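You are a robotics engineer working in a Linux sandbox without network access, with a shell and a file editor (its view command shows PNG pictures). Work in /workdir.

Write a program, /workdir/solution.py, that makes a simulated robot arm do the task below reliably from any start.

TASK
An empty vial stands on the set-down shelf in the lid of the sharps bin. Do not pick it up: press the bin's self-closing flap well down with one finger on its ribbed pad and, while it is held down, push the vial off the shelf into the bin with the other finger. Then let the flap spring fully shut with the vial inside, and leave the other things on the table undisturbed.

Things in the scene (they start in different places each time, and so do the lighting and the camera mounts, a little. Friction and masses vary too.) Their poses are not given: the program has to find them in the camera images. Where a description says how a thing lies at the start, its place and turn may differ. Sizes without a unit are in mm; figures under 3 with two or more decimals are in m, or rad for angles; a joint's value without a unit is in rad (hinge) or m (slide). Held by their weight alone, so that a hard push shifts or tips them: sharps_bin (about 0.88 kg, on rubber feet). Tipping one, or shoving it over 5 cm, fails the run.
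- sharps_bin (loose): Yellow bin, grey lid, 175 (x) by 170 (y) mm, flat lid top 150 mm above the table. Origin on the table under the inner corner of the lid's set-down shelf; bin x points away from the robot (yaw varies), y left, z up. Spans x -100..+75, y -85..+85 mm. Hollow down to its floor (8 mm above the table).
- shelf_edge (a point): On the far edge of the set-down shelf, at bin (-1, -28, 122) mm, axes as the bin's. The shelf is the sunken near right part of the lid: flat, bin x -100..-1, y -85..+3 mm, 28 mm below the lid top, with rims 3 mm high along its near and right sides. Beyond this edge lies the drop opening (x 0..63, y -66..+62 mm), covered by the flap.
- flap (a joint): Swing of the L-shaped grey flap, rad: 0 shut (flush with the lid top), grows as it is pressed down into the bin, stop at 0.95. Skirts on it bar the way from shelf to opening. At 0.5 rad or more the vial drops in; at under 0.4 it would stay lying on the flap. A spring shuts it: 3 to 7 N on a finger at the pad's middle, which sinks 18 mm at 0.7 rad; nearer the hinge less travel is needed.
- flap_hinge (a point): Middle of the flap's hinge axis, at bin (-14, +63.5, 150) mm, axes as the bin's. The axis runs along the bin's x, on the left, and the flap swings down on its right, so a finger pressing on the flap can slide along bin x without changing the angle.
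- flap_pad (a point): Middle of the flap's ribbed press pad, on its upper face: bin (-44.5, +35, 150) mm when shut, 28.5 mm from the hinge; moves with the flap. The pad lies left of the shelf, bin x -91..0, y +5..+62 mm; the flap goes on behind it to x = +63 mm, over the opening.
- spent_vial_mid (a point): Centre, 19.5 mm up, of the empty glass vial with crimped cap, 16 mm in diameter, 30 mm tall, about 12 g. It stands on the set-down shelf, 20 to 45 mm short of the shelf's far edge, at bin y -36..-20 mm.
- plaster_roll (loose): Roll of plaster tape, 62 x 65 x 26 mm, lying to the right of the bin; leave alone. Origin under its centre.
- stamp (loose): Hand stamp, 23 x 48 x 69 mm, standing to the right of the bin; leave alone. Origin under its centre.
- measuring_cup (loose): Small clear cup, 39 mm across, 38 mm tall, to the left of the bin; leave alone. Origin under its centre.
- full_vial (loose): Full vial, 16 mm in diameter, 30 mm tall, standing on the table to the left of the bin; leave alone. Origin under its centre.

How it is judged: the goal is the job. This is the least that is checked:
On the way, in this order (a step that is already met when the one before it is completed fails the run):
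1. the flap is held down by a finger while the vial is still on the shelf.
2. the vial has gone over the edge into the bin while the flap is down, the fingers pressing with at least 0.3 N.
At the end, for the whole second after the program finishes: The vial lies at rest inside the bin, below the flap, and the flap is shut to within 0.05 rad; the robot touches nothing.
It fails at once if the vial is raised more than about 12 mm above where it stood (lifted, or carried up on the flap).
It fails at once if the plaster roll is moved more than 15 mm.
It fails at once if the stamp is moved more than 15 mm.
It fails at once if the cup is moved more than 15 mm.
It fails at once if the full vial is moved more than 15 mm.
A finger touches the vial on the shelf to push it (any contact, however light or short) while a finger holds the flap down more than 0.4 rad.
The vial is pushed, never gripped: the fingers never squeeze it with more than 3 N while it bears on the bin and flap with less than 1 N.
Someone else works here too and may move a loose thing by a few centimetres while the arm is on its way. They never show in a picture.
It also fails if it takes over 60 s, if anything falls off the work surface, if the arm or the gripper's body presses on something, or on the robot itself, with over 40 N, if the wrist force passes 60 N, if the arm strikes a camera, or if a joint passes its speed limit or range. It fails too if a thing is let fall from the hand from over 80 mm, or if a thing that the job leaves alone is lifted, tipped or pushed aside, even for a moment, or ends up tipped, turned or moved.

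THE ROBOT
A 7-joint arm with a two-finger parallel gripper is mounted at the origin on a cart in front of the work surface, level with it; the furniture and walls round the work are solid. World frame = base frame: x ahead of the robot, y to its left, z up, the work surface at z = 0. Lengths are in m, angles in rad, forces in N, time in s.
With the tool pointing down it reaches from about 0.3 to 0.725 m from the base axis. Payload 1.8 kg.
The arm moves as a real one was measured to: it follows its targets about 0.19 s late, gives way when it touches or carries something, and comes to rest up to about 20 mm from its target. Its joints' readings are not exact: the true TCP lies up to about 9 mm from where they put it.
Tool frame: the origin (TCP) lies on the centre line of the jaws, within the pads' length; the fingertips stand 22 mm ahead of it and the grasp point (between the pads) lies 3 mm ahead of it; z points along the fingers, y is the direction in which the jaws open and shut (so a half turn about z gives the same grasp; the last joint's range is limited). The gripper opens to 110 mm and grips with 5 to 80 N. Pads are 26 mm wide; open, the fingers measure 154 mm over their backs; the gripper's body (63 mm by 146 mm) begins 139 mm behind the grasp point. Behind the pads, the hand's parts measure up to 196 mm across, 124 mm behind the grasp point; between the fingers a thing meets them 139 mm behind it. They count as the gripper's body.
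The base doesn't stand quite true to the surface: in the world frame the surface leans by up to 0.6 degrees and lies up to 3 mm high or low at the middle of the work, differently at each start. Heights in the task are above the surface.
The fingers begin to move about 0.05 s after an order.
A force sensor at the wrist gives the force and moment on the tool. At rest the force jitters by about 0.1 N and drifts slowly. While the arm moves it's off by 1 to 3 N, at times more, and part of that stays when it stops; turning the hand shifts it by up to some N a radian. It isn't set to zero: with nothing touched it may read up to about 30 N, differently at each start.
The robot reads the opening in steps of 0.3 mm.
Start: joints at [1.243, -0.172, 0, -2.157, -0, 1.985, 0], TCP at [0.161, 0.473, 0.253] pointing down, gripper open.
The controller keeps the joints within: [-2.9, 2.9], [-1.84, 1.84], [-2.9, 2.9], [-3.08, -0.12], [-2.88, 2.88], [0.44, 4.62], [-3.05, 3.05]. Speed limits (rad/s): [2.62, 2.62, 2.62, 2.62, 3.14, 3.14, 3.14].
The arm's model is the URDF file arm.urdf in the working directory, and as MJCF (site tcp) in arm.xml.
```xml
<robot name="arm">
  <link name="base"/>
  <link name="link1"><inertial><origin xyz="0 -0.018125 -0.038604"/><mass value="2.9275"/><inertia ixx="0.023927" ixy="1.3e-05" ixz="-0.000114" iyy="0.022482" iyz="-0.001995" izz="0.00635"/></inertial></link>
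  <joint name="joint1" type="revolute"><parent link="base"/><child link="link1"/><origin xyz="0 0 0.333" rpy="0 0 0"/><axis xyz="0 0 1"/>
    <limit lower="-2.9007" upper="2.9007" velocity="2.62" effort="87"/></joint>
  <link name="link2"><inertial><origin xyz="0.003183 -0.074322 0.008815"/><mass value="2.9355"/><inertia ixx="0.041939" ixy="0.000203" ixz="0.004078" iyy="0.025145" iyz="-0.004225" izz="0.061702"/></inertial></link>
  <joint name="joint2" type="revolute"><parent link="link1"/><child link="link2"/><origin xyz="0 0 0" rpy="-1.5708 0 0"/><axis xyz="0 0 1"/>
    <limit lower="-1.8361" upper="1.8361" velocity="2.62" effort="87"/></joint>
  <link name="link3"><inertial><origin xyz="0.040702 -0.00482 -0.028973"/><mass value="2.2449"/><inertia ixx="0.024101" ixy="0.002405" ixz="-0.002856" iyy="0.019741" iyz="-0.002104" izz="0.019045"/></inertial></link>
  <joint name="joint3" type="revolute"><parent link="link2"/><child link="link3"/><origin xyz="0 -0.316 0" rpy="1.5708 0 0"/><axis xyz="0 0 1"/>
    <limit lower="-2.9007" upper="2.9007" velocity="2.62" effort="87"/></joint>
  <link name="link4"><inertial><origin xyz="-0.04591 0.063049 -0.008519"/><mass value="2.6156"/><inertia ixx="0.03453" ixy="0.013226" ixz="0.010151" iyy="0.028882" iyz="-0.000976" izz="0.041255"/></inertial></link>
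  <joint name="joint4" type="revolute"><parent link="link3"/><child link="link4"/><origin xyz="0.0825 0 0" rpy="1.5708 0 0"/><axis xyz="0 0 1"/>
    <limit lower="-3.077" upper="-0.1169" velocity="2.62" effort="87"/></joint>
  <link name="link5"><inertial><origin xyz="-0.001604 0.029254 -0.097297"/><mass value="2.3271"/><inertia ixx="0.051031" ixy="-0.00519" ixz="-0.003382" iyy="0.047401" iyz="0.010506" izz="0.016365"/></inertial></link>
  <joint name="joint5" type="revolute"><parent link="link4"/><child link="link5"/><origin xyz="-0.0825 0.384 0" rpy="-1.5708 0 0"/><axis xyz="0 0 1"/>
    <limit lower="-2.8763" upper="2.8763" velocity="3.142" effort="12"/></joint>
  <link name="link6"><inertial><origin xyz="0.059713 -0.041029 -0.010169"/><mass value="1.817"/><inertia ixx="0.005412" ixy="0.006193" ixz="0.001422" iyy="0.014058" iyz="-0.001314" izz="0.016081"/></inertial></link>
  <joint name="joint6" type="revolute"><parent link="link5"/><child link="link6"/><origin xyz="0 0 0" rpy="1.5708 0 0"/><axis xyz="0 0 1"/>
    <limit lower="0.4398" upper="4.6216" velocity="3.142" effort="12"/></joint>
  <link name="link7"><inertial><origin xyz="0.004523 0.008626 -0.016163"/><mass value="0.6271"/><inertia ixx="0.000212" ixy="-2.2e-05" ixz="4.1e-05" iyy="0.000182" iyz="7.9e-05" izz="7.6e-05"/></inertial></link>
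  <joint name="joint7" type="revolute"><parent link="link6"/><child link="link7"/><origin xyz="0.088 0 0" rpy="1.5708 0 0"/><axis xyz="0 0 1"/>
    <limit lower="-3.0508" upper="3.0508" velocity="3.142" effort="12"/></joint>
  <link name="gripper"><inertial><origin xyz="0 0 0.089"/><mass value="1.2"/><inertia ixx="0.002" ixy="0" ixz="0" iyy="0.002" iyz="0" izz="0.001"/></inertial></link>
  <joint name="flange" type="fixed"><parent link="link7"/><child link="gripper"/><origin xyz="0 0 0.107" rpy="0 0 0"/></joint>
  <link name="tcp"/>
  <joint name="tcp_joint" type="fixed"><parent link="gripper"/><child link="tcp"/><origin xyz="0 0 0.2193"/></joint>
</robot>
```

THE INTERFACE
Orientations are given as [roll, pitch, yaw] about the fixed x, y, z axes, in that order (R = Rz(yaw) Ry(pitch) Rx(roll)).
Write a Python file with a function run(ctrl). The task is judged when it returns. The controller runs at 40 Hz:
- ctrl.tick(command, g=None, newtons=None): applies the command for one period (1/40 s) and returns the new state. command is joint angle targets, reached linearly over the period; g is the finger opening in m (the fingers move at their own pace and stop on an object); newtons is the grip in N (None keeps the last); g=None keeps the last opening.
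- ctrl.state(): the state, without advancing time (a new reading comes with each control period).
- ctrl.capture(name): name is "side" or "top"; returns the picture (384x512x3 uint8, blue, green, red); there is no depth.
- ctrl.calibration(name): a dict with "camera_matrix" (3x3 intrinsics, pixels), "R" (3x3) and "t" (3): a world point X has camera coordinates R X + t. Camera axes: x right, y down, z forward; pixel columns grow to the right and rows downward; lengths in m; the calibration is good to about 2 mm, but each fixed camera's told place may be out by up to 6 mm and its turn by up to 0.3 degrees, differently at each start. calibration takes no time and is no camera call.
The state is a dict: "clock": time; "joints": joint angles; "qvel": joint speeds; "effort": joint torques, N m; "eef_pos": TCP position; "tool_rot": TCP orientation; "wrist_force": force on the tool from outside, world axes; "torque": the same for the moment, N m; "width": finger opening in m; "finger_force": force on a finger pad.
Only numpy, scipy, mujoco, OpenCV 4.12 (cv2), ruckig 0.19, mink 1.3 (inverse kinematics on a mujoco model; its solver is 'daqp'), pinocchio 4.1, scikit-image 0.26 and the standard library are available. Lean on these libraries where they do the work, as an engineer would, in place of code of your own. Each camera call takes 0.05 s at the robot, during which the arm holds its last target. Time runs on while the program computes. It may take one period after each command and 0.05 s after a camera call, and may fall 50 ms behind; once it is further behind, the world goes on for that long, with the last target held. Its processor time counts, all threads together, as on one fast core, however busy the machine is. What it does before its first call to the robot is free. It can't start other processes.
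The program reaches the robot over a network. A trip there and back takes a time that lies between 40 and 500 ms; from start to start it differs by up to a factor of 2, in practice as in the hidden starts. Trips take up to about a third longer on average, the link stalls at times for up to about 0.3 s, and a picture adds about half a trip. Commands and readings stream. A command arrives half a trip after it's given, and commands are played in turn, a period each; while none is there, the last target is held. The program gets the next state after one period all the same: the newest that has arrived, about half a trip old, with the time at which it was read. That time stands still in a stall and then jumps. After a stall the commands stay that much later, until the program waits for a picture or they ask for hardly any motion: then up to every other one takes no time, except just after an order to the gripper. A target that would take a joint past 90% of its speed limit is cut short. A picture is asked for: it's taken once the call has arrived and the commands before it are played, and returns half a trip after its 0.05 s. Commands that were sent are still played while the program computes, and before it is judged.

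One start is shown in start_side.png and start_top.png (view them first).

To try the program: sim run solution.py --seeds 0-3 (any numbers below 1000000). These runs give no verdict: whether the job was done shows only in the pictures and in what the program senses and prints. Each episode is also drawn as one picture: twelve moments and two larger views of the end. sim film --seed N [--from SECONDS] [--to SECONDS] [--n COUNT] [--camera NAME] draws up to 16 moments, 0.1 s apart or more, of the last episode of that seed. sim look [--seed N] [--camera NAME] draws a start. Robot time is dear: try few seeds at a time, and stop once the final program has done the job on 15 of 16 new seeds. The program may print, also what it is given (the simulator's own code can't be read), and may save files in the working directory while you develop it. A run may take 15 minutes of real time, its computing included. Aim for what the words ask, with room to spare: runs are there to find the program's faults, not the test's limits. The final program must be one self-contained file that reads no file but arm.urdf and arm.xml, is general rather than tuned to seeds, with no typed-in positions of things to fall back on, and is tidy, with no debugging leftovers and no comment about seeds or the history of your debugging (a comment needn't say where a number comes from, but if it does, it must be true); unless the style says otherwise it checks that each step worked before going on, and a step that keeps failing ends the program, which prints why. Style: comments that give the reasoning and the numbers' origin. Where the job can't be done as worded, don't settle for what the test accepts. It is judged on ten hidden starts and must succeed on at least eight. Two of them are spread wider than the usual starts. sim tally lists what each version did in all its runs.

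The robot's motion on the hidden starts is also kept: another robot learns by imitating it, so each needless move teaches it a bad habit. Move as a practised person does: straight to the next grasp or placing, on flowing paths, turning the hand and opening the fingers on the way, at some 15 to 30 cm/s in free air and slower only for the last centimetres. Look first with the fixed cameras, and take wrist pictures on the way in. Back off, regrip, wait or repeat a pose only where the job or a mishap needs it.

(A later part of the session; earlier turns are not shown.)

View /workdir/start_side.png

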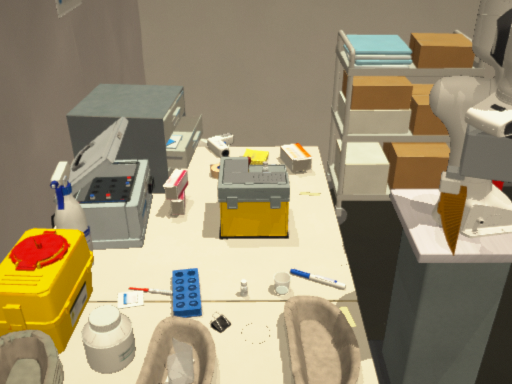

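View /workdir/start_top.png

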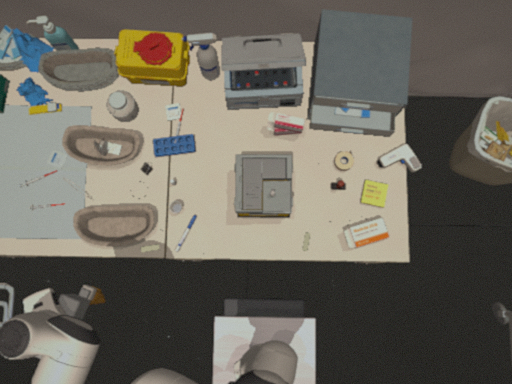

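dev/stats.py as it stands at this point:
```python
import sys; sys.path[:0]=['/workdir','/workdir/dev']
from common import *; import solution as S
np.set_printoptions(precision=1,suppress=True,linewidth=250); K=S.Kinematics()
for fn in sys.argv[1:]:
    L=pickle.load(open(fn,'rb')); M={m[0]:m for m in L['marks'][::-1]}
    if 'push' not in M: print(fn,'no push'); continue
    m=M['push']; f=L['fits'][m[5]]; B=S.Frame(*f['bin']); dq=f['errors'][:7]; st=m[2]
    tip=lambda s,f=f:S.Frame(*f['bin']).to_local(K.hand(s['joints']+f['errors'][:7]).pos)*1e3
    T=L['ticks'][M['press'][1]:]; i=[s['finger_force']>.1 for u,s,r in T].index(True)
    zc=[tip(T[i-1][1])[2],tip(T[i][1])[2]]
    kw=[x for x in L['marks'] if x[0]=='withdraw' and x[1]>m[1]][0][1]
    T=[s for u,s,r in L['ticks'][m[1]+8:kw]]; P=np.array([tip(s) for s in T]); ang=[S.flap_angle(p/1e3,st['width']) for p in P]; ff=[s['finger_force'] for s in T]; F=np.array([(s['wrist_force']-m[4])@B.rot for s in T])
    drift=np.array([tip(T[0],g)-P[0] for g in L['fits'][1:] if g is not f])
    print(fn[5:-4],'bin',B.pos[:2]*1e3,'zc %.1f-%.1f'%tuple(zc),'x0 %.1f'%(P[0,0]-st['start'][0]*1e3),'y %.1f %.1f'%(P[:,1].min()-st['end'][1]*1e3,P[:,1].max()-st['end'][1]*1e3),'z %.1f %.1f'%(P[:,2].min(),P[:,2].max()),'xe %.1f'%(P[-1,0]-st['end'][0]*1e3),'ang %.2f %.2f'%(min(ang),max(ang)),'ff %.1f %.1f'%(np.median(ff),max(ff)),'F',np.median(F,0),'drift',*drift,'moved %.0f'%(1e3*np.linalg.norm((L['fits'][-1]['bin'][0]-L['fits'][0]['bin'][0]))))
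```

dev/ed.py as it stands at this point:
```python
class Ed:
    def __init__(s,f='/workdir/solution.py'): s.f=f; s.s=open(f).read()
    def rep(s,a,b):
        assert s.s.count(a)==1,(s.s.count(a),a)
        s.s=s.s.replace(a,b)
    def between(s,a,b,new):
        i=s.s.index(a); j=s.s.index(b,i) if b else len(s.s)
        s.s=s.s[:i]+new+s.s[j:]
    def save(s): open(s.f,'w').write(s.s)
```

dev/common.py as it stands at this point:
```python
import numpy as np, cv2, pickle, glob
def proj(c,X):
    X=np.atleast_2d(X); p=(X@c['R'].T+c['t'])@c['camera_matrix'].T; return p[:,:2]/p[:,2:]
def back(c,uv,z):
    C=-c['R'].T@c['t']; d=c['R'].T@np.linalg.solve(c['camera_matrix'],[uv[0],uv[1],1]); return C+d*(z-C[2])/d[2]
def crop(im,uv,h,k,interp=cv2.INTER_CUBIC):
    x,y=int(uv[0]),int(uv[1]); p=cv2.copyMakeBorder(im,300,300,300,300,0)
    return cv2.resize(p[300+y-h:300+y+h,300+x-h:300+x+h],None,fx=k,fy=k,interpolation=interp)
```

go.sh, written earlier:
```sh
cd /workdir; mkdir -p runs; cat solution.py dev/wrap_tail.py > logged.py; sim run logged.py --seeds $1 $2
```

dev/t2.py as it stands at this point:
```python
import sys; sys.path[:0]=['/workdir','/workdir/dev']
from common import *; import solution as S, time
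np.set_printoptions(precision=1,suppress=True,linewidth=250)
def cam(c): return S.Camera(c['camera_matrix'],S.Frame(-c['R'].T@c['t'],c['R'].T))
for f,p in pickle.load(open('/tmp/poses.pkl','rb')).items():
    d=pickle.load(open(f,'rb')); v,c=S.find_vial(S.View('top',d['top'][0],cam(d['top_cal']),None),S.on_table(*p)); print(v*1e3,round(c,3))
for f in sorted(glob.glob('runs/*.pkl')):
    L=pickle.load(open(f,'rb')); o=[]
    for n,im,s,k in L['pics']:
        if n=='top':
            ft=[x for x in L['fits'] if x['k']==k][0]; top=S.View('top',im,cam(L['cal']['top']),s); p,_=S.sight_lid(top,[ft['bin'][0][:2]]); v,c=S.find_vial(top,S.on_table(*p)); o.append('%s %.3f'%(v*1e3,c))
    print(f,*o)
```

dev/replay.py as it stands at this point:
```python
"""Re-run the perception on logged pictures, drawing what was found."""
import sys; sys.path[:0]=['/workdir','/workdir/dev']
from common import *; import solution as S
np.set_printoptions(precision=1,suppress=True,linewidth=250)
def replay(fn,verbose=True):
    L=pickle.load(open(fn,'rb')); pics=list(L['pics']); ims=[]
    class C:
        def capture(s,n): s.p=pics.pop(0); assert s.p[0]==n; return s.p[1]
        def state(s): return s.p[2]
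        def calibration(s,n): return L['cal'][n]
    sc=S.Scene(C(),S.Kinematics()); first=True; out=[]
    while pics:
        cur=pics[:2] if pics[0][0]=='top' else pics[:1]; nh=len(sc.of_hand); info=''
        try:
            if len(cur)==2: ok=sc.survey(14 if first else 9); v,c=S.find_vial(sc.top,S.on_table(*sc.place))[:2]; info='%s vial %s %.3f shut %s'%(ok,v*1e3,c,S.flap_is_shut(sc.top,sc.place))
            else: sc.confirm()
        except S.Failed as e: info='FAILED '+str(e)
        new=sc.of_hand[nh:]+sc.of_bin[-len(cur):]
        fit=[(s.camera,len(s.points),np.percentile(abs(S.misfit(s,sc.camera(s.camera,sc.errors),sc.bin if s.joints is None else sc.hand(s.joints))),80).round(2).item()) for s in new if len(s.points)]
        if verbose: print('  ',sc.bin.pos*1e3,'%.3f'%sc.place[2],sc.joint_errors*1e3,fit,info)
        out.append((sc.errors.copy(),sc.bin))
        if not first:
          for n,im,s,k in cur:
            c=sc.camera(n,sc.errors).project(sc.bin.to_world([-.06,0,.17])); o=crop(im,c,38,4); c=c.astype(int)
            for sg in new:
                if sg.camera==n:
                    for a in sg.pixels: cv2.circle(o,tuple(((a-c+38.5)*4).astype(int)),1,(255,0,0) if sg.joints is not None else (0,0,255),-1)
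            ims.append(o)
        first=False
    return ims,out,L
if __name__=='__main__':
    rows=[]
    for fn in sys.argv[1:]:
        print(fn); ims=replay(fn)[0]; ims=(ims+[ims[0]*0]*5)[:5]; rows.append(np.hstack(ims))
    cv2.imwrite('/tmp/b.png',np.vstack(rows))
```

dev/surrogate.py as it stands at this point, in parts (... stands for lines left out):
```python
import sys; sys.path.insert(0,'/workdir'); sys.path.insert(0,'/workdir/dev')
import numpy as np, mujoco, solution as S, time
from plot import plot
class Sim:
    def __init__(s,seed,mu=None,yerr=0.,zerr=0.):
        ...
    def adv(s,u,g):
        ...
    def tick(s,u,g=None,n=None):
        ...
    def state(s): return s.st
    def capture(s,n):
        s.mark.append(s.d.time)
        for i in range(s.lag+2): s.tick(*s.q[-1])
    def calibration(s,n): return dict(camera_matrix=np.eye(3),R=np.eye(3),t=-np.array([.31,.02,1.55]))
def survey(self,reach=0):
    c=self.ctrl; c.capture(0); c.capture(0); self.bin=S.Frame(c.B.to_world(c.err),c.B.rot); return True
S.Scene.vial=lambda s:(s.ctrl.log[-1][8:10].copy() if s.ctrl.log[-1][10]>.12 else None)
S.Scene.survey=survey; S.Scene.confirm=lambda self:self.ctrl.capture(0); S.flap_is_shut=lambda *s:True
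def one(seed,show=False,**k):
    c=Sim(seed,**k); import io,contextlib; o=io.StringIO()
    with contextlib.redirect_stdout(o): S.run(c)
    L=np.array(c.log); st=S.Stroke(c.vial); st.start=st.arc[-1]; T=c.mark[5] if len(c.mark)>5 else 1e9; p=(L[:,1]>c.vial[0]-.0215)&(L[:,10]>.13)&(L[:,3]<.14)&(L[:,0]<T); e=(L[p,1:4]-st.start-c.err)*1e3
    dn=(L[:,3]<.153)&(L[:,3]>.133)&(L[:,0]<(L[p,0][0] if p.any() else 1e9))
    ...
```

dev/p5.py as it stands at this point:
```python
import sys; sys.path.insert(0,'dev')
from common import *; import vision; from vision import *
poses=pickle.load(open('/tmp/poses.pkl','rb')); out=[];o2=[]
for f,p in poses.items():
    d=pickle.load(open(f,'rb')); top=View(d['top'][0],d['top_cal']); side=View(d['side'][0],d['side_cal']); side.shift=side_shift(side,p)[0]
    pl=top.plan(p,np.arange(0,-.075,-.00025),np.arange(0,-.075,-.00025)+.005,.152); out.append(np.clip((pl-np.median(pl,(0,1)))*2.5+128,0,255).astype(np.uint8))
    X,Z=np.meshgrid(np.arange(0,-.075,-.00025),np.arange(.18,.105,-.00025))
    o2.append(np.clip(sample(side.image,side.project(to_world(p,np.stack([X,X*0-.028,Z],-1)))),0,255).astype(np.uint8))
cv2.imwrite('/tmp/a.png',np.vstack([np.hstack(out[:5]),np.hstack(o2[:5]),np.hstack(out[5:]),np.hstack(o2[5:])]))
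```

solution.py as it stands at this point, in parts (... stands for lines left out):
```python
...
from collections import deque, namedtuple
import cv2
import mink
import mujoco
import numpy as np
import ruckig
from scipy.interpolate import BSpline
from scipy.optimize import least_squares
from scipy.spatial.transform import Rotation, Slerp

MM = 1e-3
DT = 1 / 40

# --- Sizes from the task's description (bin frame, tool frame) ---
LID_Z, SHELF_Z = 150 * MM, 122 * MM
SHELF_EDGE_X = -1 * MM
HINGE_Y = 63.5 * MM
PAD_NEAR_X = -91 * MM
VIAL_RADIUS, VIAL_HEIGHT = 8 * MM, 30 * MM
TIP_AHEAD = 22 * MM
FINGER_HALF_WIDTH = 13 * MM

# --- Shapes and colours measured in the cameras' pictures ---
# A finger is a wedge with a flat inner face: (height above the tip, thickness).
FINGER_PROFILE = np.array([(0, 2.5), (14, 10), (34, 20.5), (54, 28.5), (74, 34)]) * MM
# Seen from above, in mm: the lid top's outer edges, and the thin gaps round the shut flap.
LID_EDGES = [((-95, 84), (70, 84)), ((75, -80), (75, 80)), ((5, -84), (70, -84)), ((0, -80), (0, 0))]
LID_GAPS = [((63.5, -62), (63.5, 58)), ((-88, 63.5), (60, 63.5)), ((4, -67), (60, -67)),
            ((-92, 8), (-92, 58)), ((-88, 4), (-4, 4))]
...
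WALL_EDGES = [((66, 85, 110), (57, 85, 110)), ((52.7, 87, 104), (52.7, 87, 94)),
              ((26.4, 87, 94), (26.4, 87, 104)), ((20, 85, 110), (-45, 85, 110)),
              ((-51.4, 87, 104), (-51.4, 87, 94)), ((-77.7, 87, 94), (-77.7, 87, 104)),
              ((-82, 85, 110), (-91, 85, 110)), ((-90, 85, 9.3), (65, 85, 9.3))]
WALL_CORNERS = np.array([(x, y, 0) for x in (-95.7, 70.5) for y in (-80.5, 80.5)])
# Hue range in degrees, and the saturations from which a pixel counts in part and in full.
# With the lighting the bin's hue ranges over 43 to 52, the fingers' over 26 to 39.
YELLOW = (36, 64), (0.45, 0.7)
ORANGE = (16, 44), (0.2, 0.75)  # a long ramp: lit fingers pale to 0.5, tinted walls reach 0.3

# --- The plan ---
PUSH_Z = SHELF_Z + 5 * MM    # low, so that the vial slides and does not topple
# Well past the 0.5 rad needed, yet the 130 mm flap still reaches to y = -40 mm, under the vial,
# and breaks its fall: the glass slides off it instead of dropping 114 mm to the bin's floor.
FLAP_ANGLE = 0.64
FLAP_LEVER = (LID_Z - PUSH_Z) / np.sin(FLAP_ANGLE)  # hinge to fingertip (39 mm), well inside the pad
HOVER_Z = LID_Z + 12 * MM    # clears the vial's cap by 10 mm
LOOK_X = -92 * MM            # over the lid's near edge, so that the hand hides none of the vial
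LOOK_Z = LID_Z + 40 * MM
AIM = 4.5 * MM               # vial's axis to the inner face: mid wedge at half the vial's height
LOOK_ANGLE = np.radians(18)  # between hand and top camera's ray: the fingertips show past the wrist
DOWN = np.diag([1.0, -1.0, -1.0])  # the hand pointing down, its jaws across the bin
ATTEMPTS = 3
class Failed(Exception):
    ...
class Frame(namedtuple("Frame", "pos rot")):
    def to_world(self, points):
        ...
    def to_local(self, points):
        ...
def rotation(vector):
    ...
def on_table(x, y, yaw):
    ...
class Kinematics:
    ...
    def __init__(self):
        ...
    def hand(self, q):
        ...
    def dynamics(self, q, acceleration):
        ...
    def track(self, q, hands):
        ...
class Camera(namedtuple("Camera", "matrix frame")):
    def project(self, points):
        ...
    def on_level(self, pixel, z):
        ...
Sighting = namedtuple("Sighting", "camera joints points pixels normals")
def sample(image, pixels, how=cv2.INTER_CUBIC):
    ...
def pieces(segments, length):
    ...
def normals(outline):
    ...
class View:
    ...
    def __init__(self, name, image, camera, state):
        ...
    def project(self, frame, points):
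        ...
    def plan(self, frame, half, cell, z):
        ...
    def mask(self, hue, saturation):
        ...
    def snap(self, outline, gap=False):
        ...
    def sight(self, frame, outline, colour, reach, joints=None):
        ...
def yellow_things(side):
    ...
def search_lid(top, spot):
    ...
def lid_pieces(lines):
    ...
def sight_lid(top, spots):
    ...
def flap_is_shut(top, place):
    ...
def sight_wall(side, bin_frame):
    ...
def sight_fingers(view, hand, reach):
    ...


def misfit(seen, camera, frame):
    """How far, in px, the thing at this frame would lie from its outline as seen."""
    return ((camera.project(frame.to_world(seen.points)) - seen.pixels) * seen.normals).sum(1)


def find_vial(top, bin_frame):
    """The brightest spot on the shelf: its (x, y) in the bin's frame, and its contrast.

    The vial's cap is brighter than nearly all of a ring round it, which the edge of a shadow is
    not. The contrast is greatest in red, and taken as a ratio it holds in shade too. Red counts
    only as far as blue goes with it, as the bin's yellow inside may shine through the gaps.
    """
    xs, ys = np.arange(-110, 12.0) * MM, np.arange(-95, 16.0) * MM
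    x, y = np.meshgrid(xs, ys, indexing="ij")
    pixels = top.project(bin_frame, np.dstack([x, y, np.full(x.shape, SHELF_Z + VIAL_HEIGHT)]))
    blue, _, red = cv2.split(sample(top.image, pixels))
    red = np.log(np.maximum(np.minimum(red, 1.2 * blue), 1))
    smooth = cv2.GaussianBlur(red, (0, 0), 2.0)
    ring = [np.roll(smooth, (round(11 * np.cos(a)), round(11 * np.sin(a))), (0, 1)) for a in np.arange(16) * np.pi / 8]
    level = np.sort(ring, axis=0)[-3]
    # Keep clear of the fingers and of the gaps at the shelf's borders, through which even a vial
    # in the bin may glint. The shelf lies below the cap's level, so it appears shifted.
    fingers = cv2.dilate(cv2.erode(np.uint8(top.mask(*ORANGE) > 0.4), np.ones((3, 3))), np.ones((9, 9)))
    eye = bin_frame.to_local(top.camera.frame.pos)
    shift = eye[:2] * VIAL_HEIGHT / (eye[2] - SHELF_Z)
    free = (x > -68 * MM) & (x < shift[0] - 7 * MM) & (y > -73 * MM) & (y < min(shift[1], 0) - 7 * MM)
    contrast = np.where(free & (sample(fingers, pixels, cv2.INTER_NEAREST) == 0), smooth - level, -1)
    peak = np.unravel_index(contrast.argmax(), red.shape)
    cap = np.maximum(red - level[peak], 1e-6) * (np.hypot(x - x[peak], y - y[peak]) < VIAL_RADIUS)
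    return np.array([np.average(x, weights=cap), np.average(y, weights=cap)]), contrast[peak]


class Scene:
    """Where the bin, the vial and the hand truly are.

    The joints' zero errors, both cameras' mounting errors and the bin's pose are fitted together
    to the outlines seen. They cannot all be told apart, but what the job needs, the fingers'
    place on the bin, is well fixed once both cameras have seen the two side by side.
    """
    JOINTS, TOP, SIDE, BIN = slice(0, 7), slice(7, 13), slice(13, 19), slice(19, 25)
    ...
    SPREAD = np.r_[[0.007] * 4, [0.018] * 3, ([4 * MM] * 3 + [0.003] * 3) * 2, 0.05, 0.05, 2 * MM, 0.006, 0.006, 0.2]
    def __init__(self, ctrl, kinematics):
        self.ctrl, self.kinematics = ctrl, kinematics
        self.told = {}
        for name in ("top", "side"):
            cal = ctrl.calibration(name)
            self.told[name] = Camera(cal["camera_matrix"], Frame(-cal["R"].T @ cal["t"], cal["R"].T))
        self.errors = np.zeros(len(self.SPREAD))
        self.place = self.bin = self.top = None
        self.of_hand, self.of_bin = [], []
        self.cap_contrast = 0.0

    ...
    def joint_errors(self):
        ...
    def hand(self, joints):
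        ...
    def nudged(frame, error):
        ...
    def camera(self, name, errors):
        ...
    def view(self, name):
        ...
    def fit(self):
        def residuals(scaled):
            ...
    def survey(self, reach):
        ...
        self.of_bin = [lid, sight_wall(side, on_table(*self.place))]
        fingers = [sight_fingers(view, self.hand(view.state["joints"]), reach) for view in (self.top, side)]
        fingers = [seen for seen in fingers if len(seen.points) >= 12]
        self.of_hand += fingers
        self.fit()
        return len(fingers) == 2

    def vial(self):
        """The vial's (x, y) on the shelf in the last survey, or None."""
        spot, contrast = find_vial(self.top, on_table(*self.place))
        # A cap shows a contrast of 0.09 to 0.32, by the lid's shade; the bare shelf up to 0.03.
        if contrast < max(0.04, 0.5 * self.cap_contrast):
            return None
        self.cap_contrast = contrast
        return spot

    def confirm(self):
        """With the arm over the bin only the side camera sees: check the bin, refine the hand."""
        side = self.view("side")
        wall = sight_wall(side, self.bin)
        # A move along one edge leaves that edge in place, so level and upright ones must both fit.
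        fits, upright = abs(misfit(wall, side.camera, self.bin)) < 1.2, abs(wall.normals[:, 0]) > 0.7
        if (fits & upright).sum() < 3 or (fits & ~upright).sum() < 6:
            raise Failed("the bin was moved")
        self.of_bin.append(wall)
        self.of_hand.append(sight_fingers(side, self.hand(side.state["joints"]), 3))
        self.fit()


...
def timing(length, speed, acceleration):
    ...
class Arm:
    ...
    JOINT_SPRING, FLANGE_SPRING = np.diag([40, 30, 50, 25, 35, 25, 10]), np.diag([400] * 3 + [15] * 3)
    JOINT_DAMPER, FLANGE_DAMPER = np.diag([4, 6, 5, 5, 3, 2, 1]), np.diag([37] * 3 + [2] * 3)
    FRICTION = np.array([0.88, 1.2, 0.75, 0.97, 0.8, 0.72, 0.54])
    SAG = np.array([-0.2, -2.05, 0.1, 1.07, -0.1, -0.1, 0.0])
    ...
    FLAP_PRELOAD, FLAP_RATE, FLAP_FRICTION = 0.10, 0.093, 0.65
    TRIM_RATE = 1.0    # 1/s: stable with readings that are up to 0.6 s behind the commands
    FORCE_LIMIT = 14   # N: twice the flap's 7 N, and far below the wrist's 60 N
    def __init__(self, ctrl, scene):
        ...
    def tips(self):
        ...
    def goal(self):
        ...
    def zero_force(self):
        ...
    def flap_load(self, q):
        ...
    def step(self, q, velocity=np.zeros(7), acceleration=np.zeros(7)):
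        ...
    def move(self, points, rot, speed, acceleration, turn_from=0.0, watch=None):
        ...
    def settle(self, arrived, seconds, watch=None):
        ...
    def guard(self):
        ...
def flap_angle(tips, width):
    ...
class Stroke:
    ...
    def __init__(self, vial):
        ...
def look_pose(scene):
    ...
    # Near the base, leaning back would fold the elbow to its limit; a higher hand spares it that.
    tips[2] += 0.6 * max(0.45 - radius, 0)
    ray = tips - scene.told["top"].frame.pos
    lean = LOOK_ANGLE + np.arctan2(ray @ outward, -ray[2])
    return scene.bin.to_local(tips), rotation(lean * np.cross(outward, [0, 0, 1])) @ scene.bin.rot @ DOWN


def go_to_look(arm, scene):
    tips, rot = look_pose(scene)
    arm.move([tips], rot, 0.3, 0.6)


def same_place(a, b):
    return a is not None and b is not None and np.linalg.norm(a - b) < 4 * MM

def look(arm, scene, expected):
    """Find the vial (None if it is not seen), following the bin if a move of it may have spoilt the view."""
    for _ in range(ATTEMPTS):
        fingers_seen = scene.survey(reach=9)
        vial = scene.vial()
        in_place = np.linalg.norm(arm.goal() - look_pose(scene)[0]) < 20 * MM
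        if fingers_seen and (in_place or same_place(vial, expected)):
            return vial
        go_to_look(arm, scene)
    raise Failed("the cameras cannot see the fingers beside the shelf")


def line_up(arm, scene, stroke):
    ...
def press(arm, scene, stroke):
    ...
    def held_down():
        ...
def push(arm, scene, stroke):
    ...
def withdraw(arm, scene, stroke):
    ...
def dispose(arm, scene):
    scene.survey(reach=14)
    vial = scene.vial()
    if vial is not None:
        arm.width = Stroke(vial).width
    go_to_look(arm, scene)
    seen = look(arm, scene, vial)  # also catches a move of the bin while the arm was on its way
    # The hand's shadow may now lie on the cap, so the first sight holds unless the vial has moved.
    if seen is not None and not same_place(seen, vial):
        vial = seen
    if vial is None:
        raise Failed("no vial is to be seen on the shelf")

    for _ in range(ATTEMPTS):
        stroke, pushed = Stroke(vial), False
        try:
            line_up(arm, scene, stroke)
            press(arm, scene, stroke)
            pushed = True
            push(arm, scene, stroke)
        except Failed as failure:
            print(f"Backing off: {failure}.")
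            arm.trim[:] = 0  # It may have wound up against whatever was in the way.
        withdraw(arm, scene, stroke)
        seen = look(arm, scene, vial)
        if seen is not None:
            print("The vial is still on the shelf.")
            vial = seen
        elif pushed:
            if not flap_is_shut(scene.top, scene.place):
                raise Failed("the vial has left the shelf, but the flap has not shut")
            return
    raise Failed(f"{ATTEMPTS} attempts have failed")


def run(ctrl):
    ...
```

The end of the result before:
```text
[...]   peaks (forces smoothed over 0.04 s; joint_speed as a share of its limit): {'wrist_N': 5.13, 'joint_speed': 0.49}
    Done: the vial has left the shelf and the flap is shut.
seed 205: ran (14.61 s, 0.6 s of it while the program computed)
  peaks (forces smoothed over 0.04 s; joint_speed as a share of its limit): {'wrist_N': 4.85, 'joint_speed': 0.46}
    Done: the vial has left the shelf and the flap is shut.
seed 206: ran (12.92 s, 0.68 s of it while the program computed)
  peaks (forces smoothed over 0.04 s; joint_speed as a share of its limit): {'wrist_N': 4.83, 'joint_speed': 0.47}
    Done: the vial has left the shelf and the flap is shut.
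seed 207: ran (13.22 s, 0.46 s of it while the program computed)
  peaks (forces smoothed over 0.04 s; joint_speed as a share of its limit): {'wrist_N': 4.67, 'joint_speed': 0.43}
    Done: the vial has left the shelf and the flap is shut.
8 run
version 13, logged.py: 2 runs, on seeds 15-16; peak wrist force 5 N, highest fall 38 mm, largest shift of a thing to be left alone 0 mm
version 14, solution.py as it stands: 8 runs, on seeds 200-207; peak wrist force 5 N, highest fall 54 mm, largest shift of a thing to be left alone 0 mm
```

```bash
cd /workdir; mv runs/* old/; bash dev/go.sh 203 | grep -v drawn; rm logged.py; python dev/stats.py runs/*; python dev/replay.py runs/*; python dev/show.py $(ls runs/*) >/dev/null
```

View /tmp/b.png

```text
seed 203: ran (31.1 s, 0.82 s of it while the program computed)
  peaks (forces smoothed over 0.04 s; joint_speed as a share of its limit): {'wrist_N': 5.13, 'joint_speed': 0.41}
  printed:
    The vial is still on the shelf.
    The vial is still on the shelf.
    The vial is still on the shelf.
    Stopped: 3 attempts have failed.
    /workdir/runs/221329_3481.pkl
1 run
221329_3481 bin [484.7 -12.4] zc 152.1-150.8 x0 0.2 y -0.0 0.7 z 125.9 127.9 xe -0.4 ang 0.63 0.67 ff 2.1 2.1 F [-2.7 -2.4  3.1] drift [-0.2  0.1  0. ] [ 0.1 -0.1  0.1] [ 0.1 -0.   0.1] [ 0.2 -0.3 -0.1] [ 0.1 -0.3 -0. ] [ 0.3 -0.3  0.1] moved 4
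runs/221329_3481.pkl
   [482.3  -8.7   0.6] -0.195 [ 4.   0.8  4.1 -1.5  9.8 -1.2  4.7] [('top', 27, 0.18), ('side', 27, 0.22), ('top', 36, 0.75), ('side', 23, 0.19)] True vial [-36.7 -22.1] 0.270 shut True
   [484.4 -12.7   1.5] -0.200 [ 1.1 -0.6 -0.  -3.7 13.3 -5.7 32.3] [('top', 52, 0.5), ('side', 37, 0.32), ('top', 37, 0.57), ('side', 23, 0.17)] True vial [-49.2  -6. ] 0.259 shut True
   [484.7 -12.4   2.2] -0.200 [ 3.3 -1.1 -2.1 -2.6 13.3 -6.4 28.3] [('side', 35, 0.29), ('side', 23, 0.18)] 
   [484.8 -12.3   2.4] -0.197 [ 2.3 -0.7 -1.5 -1.3 13.7 -7.5 32.8] [('top', 53, 0.33), ('side', 35, 0.26), ('top', 37, 0.55), ('side', 23, 0.19)] True vial [-48.5  -6.8] 0.282 shut True
   [484.9 -12.2   2.4] -0.197 [ 2.7 -0.7 -1.9 -1.2 14.4 -7.4 30. ] [('side', 35, 0.3), ('side', 23, 0.15)] 
   [485.  -11.8   2.6] -0.197 [ 2.5  0.1 -2.1 -0.1 14.4 -8.  30.6] [('top', 51, 0.31), ('side', 35, 0.23), ('top', 36, 0.55), ('side', 23, 0.16)] True vial [-49.2  -7.3] 0.274 shut True
   [485.2 -11.8   2.6] -0.197 [ 2.7 -0.2 -2.2 -0.6 14.9 -7.4 28.8] [('side', 35, 0.28), ('side', 23, 0.13)] 
   [484.8 -11.7   2.6] -0.197 [  2.3   1.   -1.3   1.7  14.6 -10.7  30.7] [('top', 53, 0.53), ('side', 36, 0.24), ('top', 36, 0.58), ('side', 23, 0.19)] True vial [-49.6  -7.8] 0.328 shut True
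```

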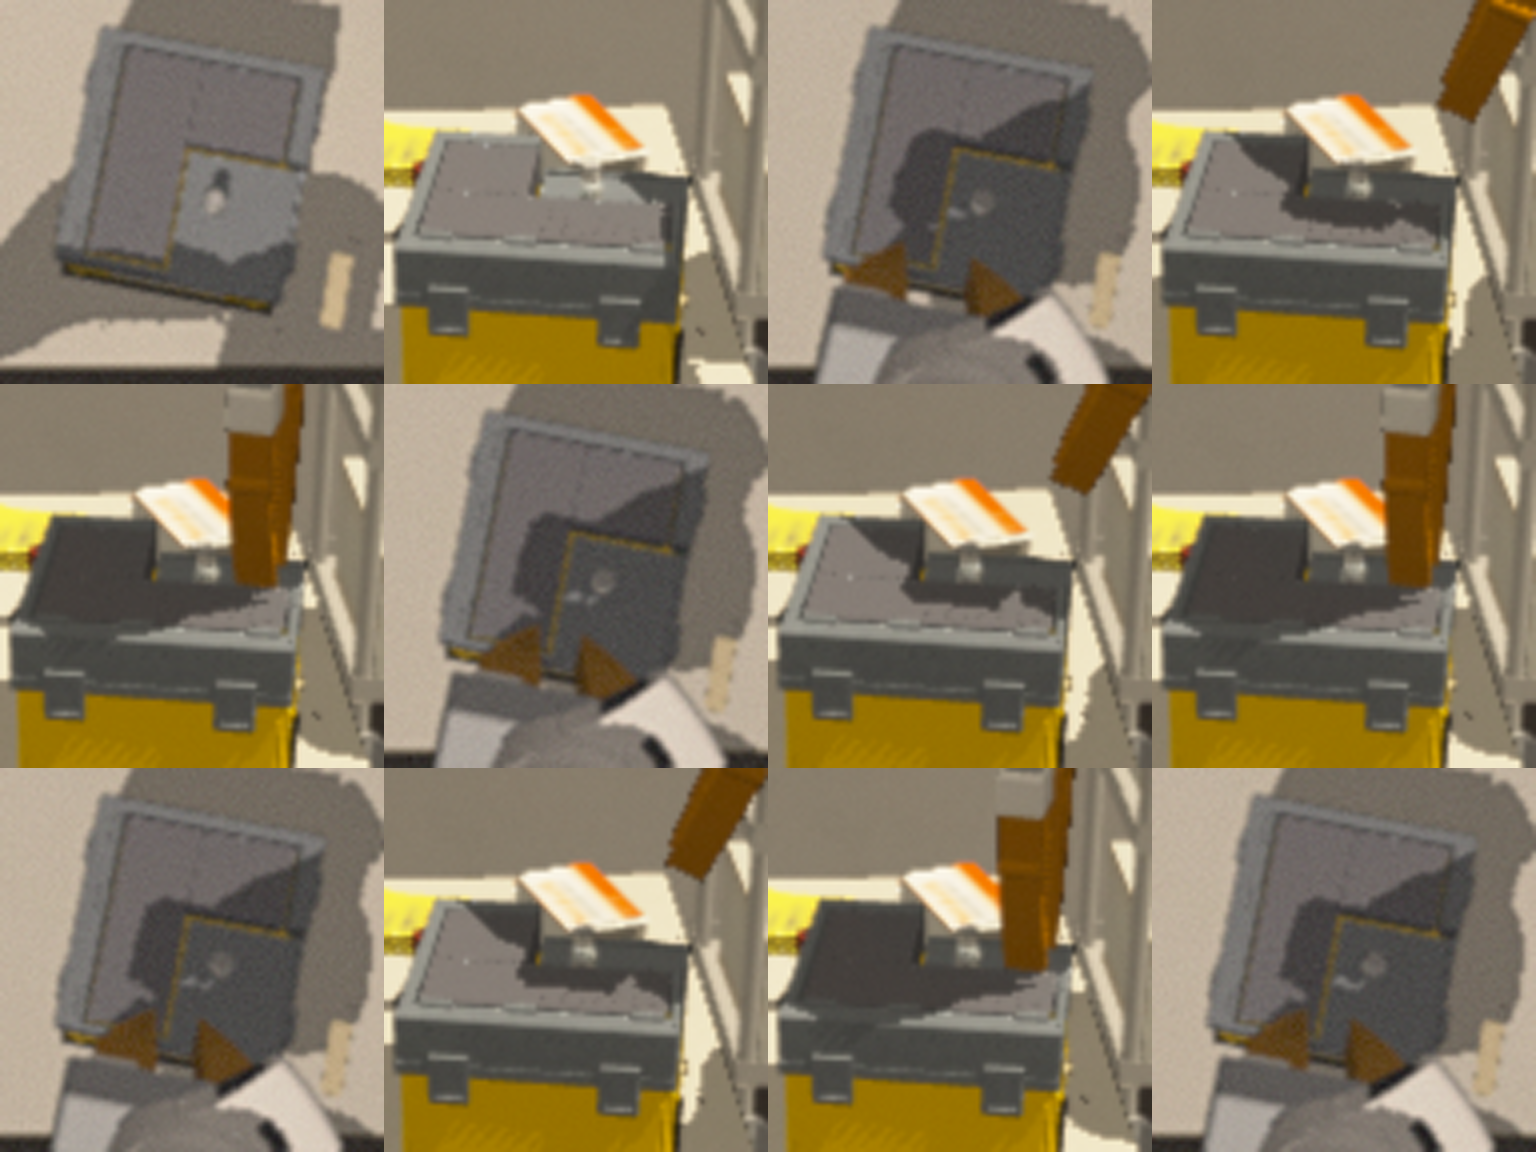

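```bash
cd /workdir/dev; cp ../solution.py /tmp/v14.py; python - <<'E'
from ed import Ed
e=Ed()
e.between("def find_vial","    xs, ys = np.arange(-110",'''def find_caps(top, bin_frame):
    """Spots on the shelf that may be the vial's cap, best first: ((x, y) in the bin's frame, contrast).

    All of the cap's middle is brighter than nearly all of a ring round it; that holds neither for
    a shadow's edge nor for a thin fleck of light. The contrast is greatest in red, and as a ratio
    it holds in shade too. Red counts only as far as blue goes with it, as the bin's yellow inside
    may shine through the gaps.
    """
''')
e.between("    contrast = np.where(free","class Scene",'''    free &= sample(fingers, pixels, cv2.INTER_NEAREST) == 0
    middle = cv2.erode(cv2.GaussianBlur(red, (0, 0), 1.0), np.uint8(disk(3)))
    contrast = np.where(free, middle - level, 0)
    caps = []
    for peak in map(tuple, peak_local_max(contrast, min_distance=8, threshold_abs=MIN_CONTRAST)):
        cap = np.maximum(red - level[peak], 0) * (np.hypot(x - x[peak], y - y[peak]) < VIAL_RADIUS)
        caps.append((np.array([np.average(x, weights=cap), np.average(y, weights=cap)]), contrast[peak]))
    return caps


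''')
e.rep("from scipy.spatial.transform import Rotation, Slerp\n","from scipy.spatial.transform import Rotation, Slerp\nfrom skimage.feature import peak_local_max\nfrom skimage.morphology import disk\n")
e.rep("\n# --- The plan","MIN_CONTRAST = 0.01\n\n# --- The plan")
e.save()
E
cd ..; cat > dev/t2.py <<'E'
import sys; sys.path[:0]=['/workdir','/workdir/dev']
from common import *; import solution as S, time
np.set_printoptions(precision=1,suppress=True,linewidth=250)
def cam(c): return S.Camera(c['camera_matrix'],S.Frame(-c['R'].T@c['t'],c['R'].T))
for f in sorted(glob.glob('runs/*.pkl')+glob.glob('old/*.pkl')):
    L=pickle.load(open(f,'rb')); o=[]
    for n,im,s,k in L['pics']:
        if n=='top':
            top=S.View('top',im,cam(L['cal']['top']),s); p,_=S.sight_lid(top,[L['fits'][1]['bin'][0][:2]]); o.append(' '.join('%.1f,%.1f:%.3f'%(*(v*1e3),c) for v,c in S.find_caps(top,S.on_table(*p))))
    print(f[-15:-4],' | '.join(o))
E
python dev/t2.py
```

```text
219108_1796 -22.6,-20.3:0.127 | -22.8,-20.4:0.119 -52.5,-11.2:0.019 | -52.5,-11.1:0.016 |  | 
219545_2130 -19.2,-26.0:0.153 | -19.2,-26.0:0.155 -18.8,-68.1:0.012 | -19.3,-26.0:0.147 | -19.3,-25.9:0.148 -19.7,-71.9:0.013
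219552_2129 -35.5,-20.8:0.188 -13.6,-13.7:0.014 | -35.6,-21.0:0.187 | 
219553_2128 -41.6,-30.6:0.110 | -41.8,-30.5:0.117 | 
219553_2132 -41.3,-29.5:0.253 | -41.3,-29.4:0.257 -19.0,-33.0:0.010 | 
219804_2389 -19.2,-26.0:0.152 | -19.2,-26.0:0.152 -18.8,-70.7:0.011 | 
219806_2391 -22.1,-30.8:0.250 -13.6,-12.4:0.012 | -22.3,-30.6:0.234 -14.4,-13.6:0.030 | -14.2,-8.6:0.017 -52.7,-32.4:0.010
219807_2394 -30.9,-33.5:0.228 | -31.1,-33.5:0.224 | 
219807_2396 -26.0,-21.9:0.186 -16.5,-64.9:0.014 | -26.2,-22.1:0.185 -16.6,-61.6:0.010 | -18.1,-24.4:0.011
219840_2423 -40.8,-20.2:0.279 -22.2,-29.4:0.014 -68.2,-39.5:0.013 | -40.9,-20.2:0.267 -21.7,-27.7:0.010 | -22.3,-30.0:0.011 -24.2,-51.4:0.011
219842_2426 -34.2,-32.4:0.073 -44.1,-15.7:0.011 | -34.1,-32.8:0.068 | 
219849_2429 -41.9,-19.3:0.139 | -41.9,-19.3:0.141 | 
219875_2432 -27.7,-27.7:0.222 | -27.8,-27.5:0.216 -65.1,-30.3:0.019 | -64.5,-27.3:0.015 -40.5,-33.9:0.014 | -62.5,-27.5:0.014 -27.9,-20.1:0.012 | 
220083_2666 -29.1,-33.1:0.241 | -28.8,-33.4:0.248 -48.5,-8.3:0.013 | 
220150_2685 -27.3,-36.3:0.152 | -27.3,-36.4:0.156 | -55.0,-67.7:0.013
220207_2704 -36.8,-30.6:0.130 | -37.0,-30.1:0.133 | -36.9,-30.5:0.127 | 
221052_3257 -27.3,-36.3:0.153 | -27.3,-36.2:0.158 | 
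221060_3258 -29.1,-33.0:0.240 | -29.0,-33.0:0.252 | 
221329_3481 -36.7,-22.2:0.225 | -39.0,-22.2:0.161 -49.3,-5.9:0.127 | -48.5,-6.8:0.214 -34.9,-25.5:0.170 | -49.2,-7.3:0.162 -33.7,-26.1:0.147 | -49.5,-7.8:0.228 -33.4,-27.0:0.173
```

```bash
cd /workdir/dev; python - <<'E'
from ed import Ed
e=Ed()
e.rep("MIN_CONTRAST = 0.01\n","# The vial's cap shows a contrast of 0.07 to 0.28, by the lid's shade; the bare shelf up to 0.03.\nMIN_CONTRAST = 0.035\n")
e.rep("""    All of the cap's middle is brighter than nearly all of a ring round it; that holds neither for
    a shadow's edge nor for a thin fleck of light. The contrast is greatest in red, and as a ratio
    it holds in shade too. Red counts only as far as blue goes with it, as the bin's yellow inside
    may shine through the gaps.
""","""    All of the cap's middle is brighter than nearly all of a ring round it, unlike a shadow's edge.
    The contrast is greatest in red, and as a ratio it holds in shade too. Red counts only as far
    as blue goes with it, as the bin's yellow inside may shine through the gaps.
""")
e.between("    def vial(self)","    def confirm",'''    def vial(self, expected):
        """The vial's (x, y) on the shelf in the last survey, or None.

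        Flecks of light in the arm's shadow can pass for the cap. So the spot nearest to where
        the vial is expected is taken, and any others are known for flecks from then on.
        """
        caps = [(spot, contrast) for spot, contrast in find_caps(self.top, on_table(*self.place))
                if all(np.linalg.norm(spot - fleck) > 6 * MM for fleck in self.flecks)]
        if caps and self.cap_contrast is None:
            self.cap_contrast = caps[0][1]
        spots = [spot for spot, contrast in caps if contrast > 0.35 * self.cap_contrast]
        spots.sort(key=lambda spot: np.linalg.norm(spot - expected))
        self.flecks += spots[1:]
        return spots[0] if spots else None

''')
e.rep("        self.cap_contrast = 0.0\n","        self.cap_contrast, self.flecks = None, []\n")
e.rep("VIAL_RADIUS, VIAL_HEIGHT = 8 * MM, 30 * MM\n","VIAL_RADIUS, VIAL_HEIGHT = 8 * MM, 30 * MM\nSET_DOWN = np.array([-33.5, -28]) * MM  # middle of the vial's range; only ranks spots that were seen\n")
e.rep("        vial = scene.vial()\n        in_place","        vial = scene.vial(SET_DOWN if expected is None else expected)\n        in_place")
e.rep("    vial = scene.vial()\n    if vial is not None","    vial = scene.vial(SET_DOWN)\n    if vial is not None")
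e.save()
e=Ed('replay.py')
e.rep("v,c=S.find_vial(sc.top,S.on_table(*sc.place))[:2]; info='%s vial %s %.3f shut %s'%(ok,v*1e3,c,","v=sc.vial(ex); ex=ex if v is None else v; info='%s vial %s shut %s'%(ok,None if v is None else v*1e3,")
e.rep("first=True;","first=True; ex=S.SET_DOWN;"); e.save()
e=Ed('surrogate.py'); e.rep("S.Scene.vial=lambda s:","S.Scene.vial=lambda s,e:"); e.save()
E
cd ..; python dev/replay.py runs/* old/* | grep -o -e '[0-9_]*.pkl' -e 'vial.*' -e 'FAILED.*' | tr '\n' ' ' | sed 's/ \([0-9_]*.pkl\)/\n\1/g'; echo; mv runs/* old/; bash dev/go.sh 203 | grep -v drawn; rm logged.py; python dev/replay.py runs/* | grep -o 'vial.*'
```

```text
221329_3481.pkl vial [-36.7 -22.1] shut True vial [-38.9 -22.2] shut True vial [-35.  -25.5] shut True vial [-33.7 -26.7] shut True vial [-32.8 -27. ] shut True
219108_1796.pkl vial [-22.6 -20.3] shut True vial [-22.8 -20.3] shut True vial None shut True vial None shut True vial None shut True
219545_2130.pkl vial [-19.2 -26. ] shut True vial [-19.1 -25.9] shut True vial [-19.2 -25.6] shut True vial [-19.1 -25.9] shut True
219552_2129.pkl vial [-35.4 -20.8] shut True vial [-35.5 -20.9] shut True vial None shut True
219553_2128.pkl vial [-41.6 -30.6] shut True vial [-41.6 -30.4] shut True vial None shut True
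219553_2132.pkl vial [-41.3 -29.5] shut True vial [-41.3 -29.5] shut True vial None shut True
219804_2389.pkl vial [-19.2 -26. ] shut True vial [-19.2 -25.9] shut True vial None shut True
219806_2391.pkl vial [-22.1 -30.7] shut True vial [-22.1 -30.5] shut True vial None shut True
219807_2394.pkl vial [-30.9 -33.5] shut True vial [-31.  -33.5] shut True vial None shut True
219807_2396.pkl vial [-25.9 -21.9] shut True vial [-25.8 -22. ] shut True vial None shut True
219840_2423.pkl vial [-40.8 -20.2] shut True vial [-41.1 -20.4] shut True vial None shut True
219842_2426.pkl vial [-34.2 -32.3] shut True vial [-34.1 -32.6] shut True vial None shut True
219849_2429.pkl vial [-41.9 -19.4] shut True vial [-41.8 -19.1] shut True vial None shut True
219875_2432.pkl vial [-27.7 -27.8] shut True vial [-27.7 -27.3] shut True vial None shut True vial None shut True vial None shut True
220083_2666.pkl vial [-29.1 -33.1] shut True vial [-28.7 -33.3] shut True vial None shut True
220150_2685.pkl vial [-27.3 -36.2] shut True vial [-27.3 -36.3] shut True vial None shut True
220207_2704.pkl vial [-36.8 -30.6] shut True vial [-37.1 -30.2] shut True vial [-37.1 -30.4] shut True vial None shut True
221052_3257.pkl vial [-27.3 -36.2] shut True vial [-27.3 -36.2] shut True vial None shut True
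221060_3258.pkl vial [-29.1 -33.1] shut True vial [-28.9 -33. ] shut True vial None shut True 
seed 203: ran (13.67 s, 0.47 s of it while the program computed)
  peaks (forces smoothed over 0.04 s; joint_speed as a share of its limit): {'wrist_N': 4.94, 'joint_speed': 0.43}
  printed:
    Done: the vial has left the shelf and the flap is shut.
    /workdir/runs/221456_3592.pkl
1 run
vial [-36.7 -22.1] shut True
vial [-38.9 -21.7] shut True
vial None shut True
```

```bash
cd /workdir/dev; python - <<'E'
from ed import Ed
e=Ed()
e.rep("    go_to_look(arm, scene)\n    seen = look","    go_to_look(arm, scene)\n    scene.flecks.clear()  # They have moved on with the arm's shadow.\n    seen = look")
e.save()
E
cd ..; awk 'length>120' solution.py; python -m pyflakes solution.py 2>/dev/null; sim run solution.py --seeds 300-307 | grep -v -e drawn -e printed
```

```text
seed 300: ran (12.57 s, 0.73 s of it while the program computed)
  peaks (forces smoothed over 0.04 s; joint_speed as a share of its limit): {'wrist_N': 4.8, 'joint_speed': 0.44}
    Done: the vial has left the shelf and the flap is shut.
seed 301: ran (13.03 s, 0.71 s of it while the program computed)
  peaks (forces smoothed over 0.04 s; joint_speed as a share of its limit): {'wrist_N': 4.87, 'joint_speed': 0.42}
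    Done: the vial has left the shelf and the flap is shut.
seed 302: ran (13.45 s, 0.68 s of it while the program computed)
  peaks (forces smoothed over 0.04 s; joint_speed as a share of its limit): {'wrist_N': 4.9, 'joint_speed': 0.38}
    Done: the vial has left the shelf and the flap is shut.
seed 303: ran (13.33 s, 0.78 s of it while the program computed)
  peaks (forces smoothed over 0.04 s; joint_speed as a share of its limit): {'wrist_N': 4.86, 'joint_speed': 0.44}
    Done: the vial has left the shelf and the flap is shut.
seed 304: ran (13.12 s, 0.49 s of it while the program computed)
  peaks (forces smoothed over 0.04 s; joint_speed as a share of its limit): {'wrist_N': 4.98, 'joint_speed': 0.44}
    Done: the vial has left the shelf and the flap is shut.
seed 305: ran (14.72 s, 1.1 s of it while the program computed)
  peaks (forces smoothed over 0.04 s; joint_speed as a share of its limit): {'wrist_N': 4.92, 'joint_speed': 0.46}
    Done: the vial has left the shelf and the flap is shut.
seed 306: ran (13.22 s, 0.47 s of it while the program computed)
  peaks (forces smoothed over 0.04 s; joint_speed as a share of its limit): {'wrist_N': 4.76, 'joint_speed': 0.48}
    Done: the vial has left the shelf and the flap is shut.
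seed 307: ran (13.76 s, 0.45 s of it while the program computed)
  peaks (forces smoothed over 0.04 s; joint_speed as a share of its limit): {'wrist_N': 5.88, 'joint_speed': 0.47}
    Done: the vial has left the shelf and the flap is shut.
8 run
```

```bash
cd /workdir; sim run solution.py --seeds 308-315 | grep -v -e drawn -e printed; sim tally | tail -4; python - <<'E'
import cv2,glob,numpy as np
T=[]
for s in range(300,316):
    im=cv2.imread(glob.glob(f'pics/film_*_{s}.png')[0]); t=cv2.resize(im[675+120:675+310,190:450],None,fx=1.5,fy=1.5,interpolation=cv2.INTER_CUBIC); cv2.putText(t,str(s),(4,18),0,.6,(0,0,255),2); T.append(t)
cv2.imwrite('/tmp/a.png',np.vstack([np.hstack(T[i:i+4]) for i in range(0,16,4)]))
E
```

View /tmp/a.png

```text
seed 308: ran (14.03 s, 1.0 s of it while the program computed)
  peaks (forces smoothed over 0.04 s; joint_speed as a share of its limit): {'wrist_N': 5.09, 'joint_speed': 0.49}
    Done: the vial has left the shelf and the flap is shut.
seed 309: ran (13.63 s, 0.88 s of it while the program computed)
  peaks (forces smoothed over 0.04 s; joint_speed as a share of its limit): {'wrist_N': 4.82, 'joint_speed': 0.44}
    Done: the vial has left the shelf and the flap is shut.
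seed 310: ran (14.0 s, 0.78 s of it while the program computed)
  peaks (forces smoothed over 0.04 s; joint_speed as a share of its limit): {'wrist_N': 4.75, 'joint_speed': 0.41}
    Done: the vial has left the shelf and the flap is shut.
seed 311: ran (13.33 s, 0.78 s of it while the program computed)
  peaks (forces smoothed over 0.04 s; joint_speed as a share of its limit): {'wrist_N': 4.67, 'joint_speed': 0.41}
    Done: the vial has left the shelf and the flap is shut.
seed 312: ran (13.28 s, 0.45 s of it while the program computed)
  peaks (forces smoothed over 0.04 s; joint_speed as a share of its limit): {'wrist_N': 4.96, 'joint_speed': 0.42}
    Done: the vial has left the shelf and the flap is shut.
seed 313: ran (13.86 s, 0.78 s of it while the program computed)
  peaks (forces smoothed over 0.04 s; joint_speed as a share of its limit): {'wrist_N': 5.18, 'joint_speed': 0.46}
    Done: the vial has left the shelf and the flap is shut.
seed 314: ran (14.15 s, 0.83 s of it while the program computed)
  peaks (forces smoothed over 0.04 s; joint_speed as a share of its limit): {'wrist_N': 5.1, 'joint_speed': 0.5}
    Done: the vial has left the shelf and the flap is shut.
seed 315: ran (12.62 s, 0.43 s of it while the program computed)
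  peaks (forces smoothed over 0.04 s; joint_speed as a share of its limit): {'wrist_N': 4.67, 'joint_speed': 0.46}
    Done: the vial has left the shelf and the flap is shut.
8 run
version 14, solution.py: 8 runs, on seeds 200-207; peak wrist force 5 N, highest fall 54 mm, largest shift of a thing to be left alone 0 mm
version 15, logged.py: 1 runs, on seeds 203; peak wrist force 5 N, highest fall 0 mm, largest shift of a thing to be left alone 0 mm
version 16, logged.py: 1 runs, on seeds 203; peak wrist force 5 N, highest fall 38 mm, largest shift of a thing to be left alone 0 mm
version 17, solution.py as it stands: 16 runs, on seeds 300-315; peak wrist force 6 N, highest fall 49 mm, largest shift of a thing to be left alone 0 mm
```

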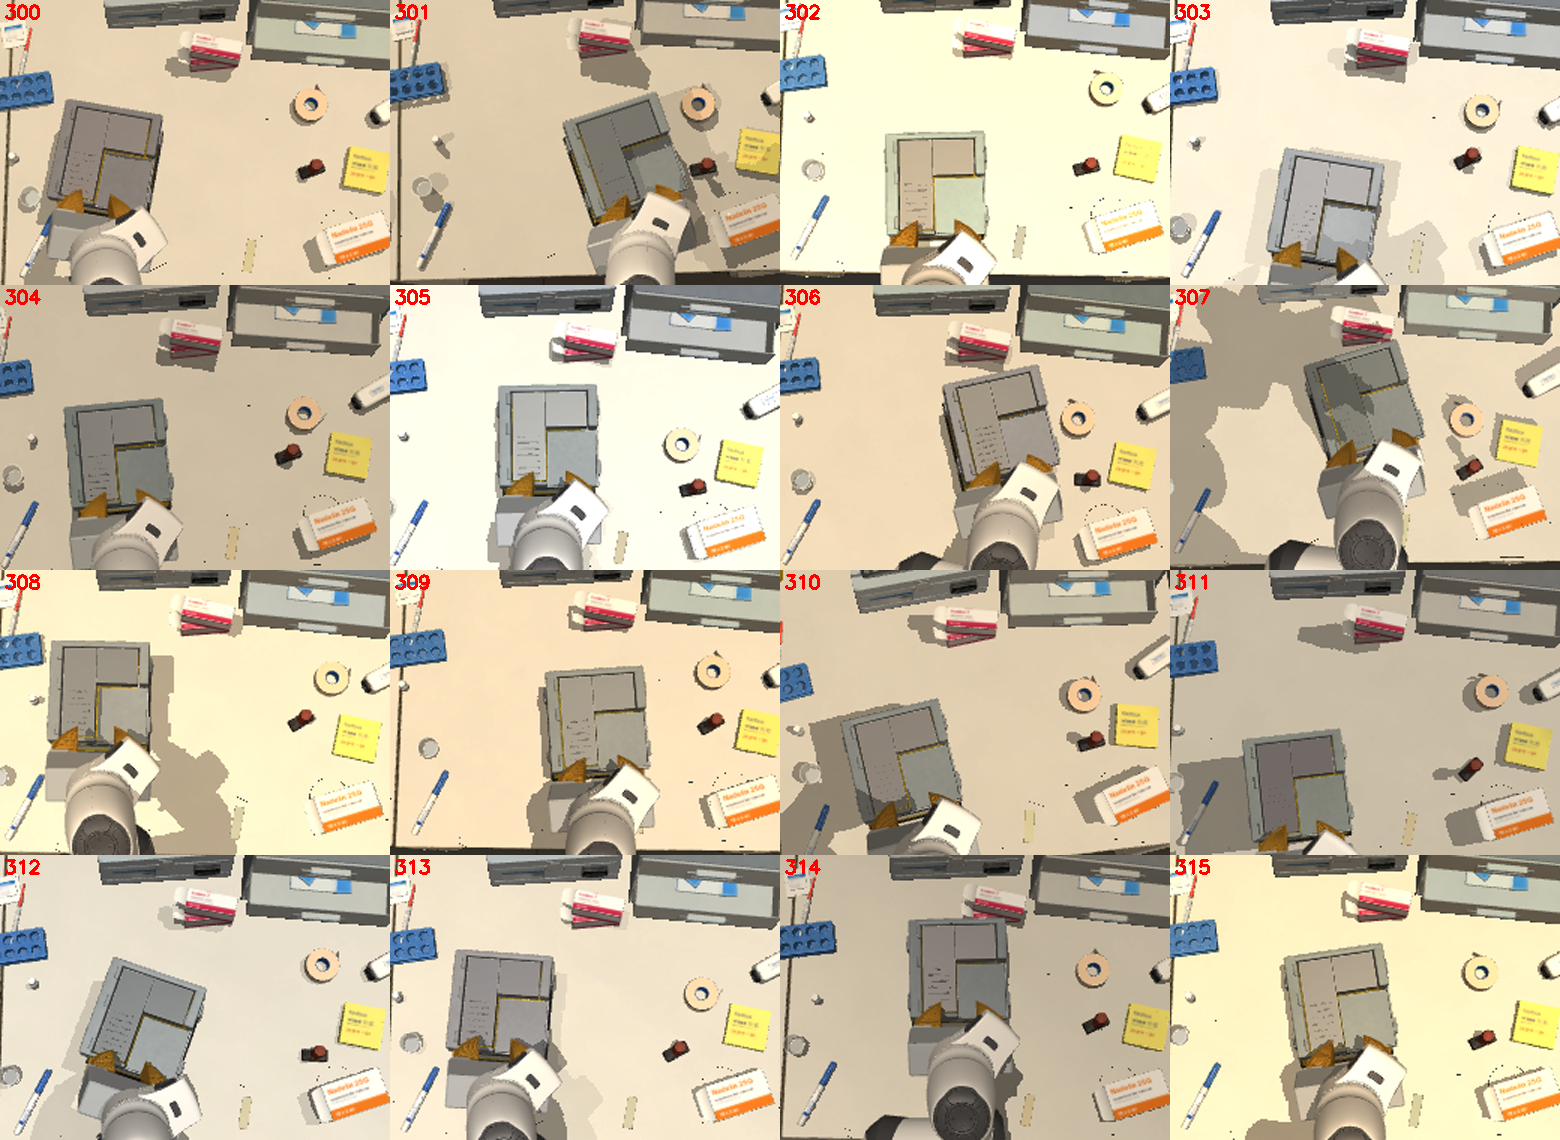

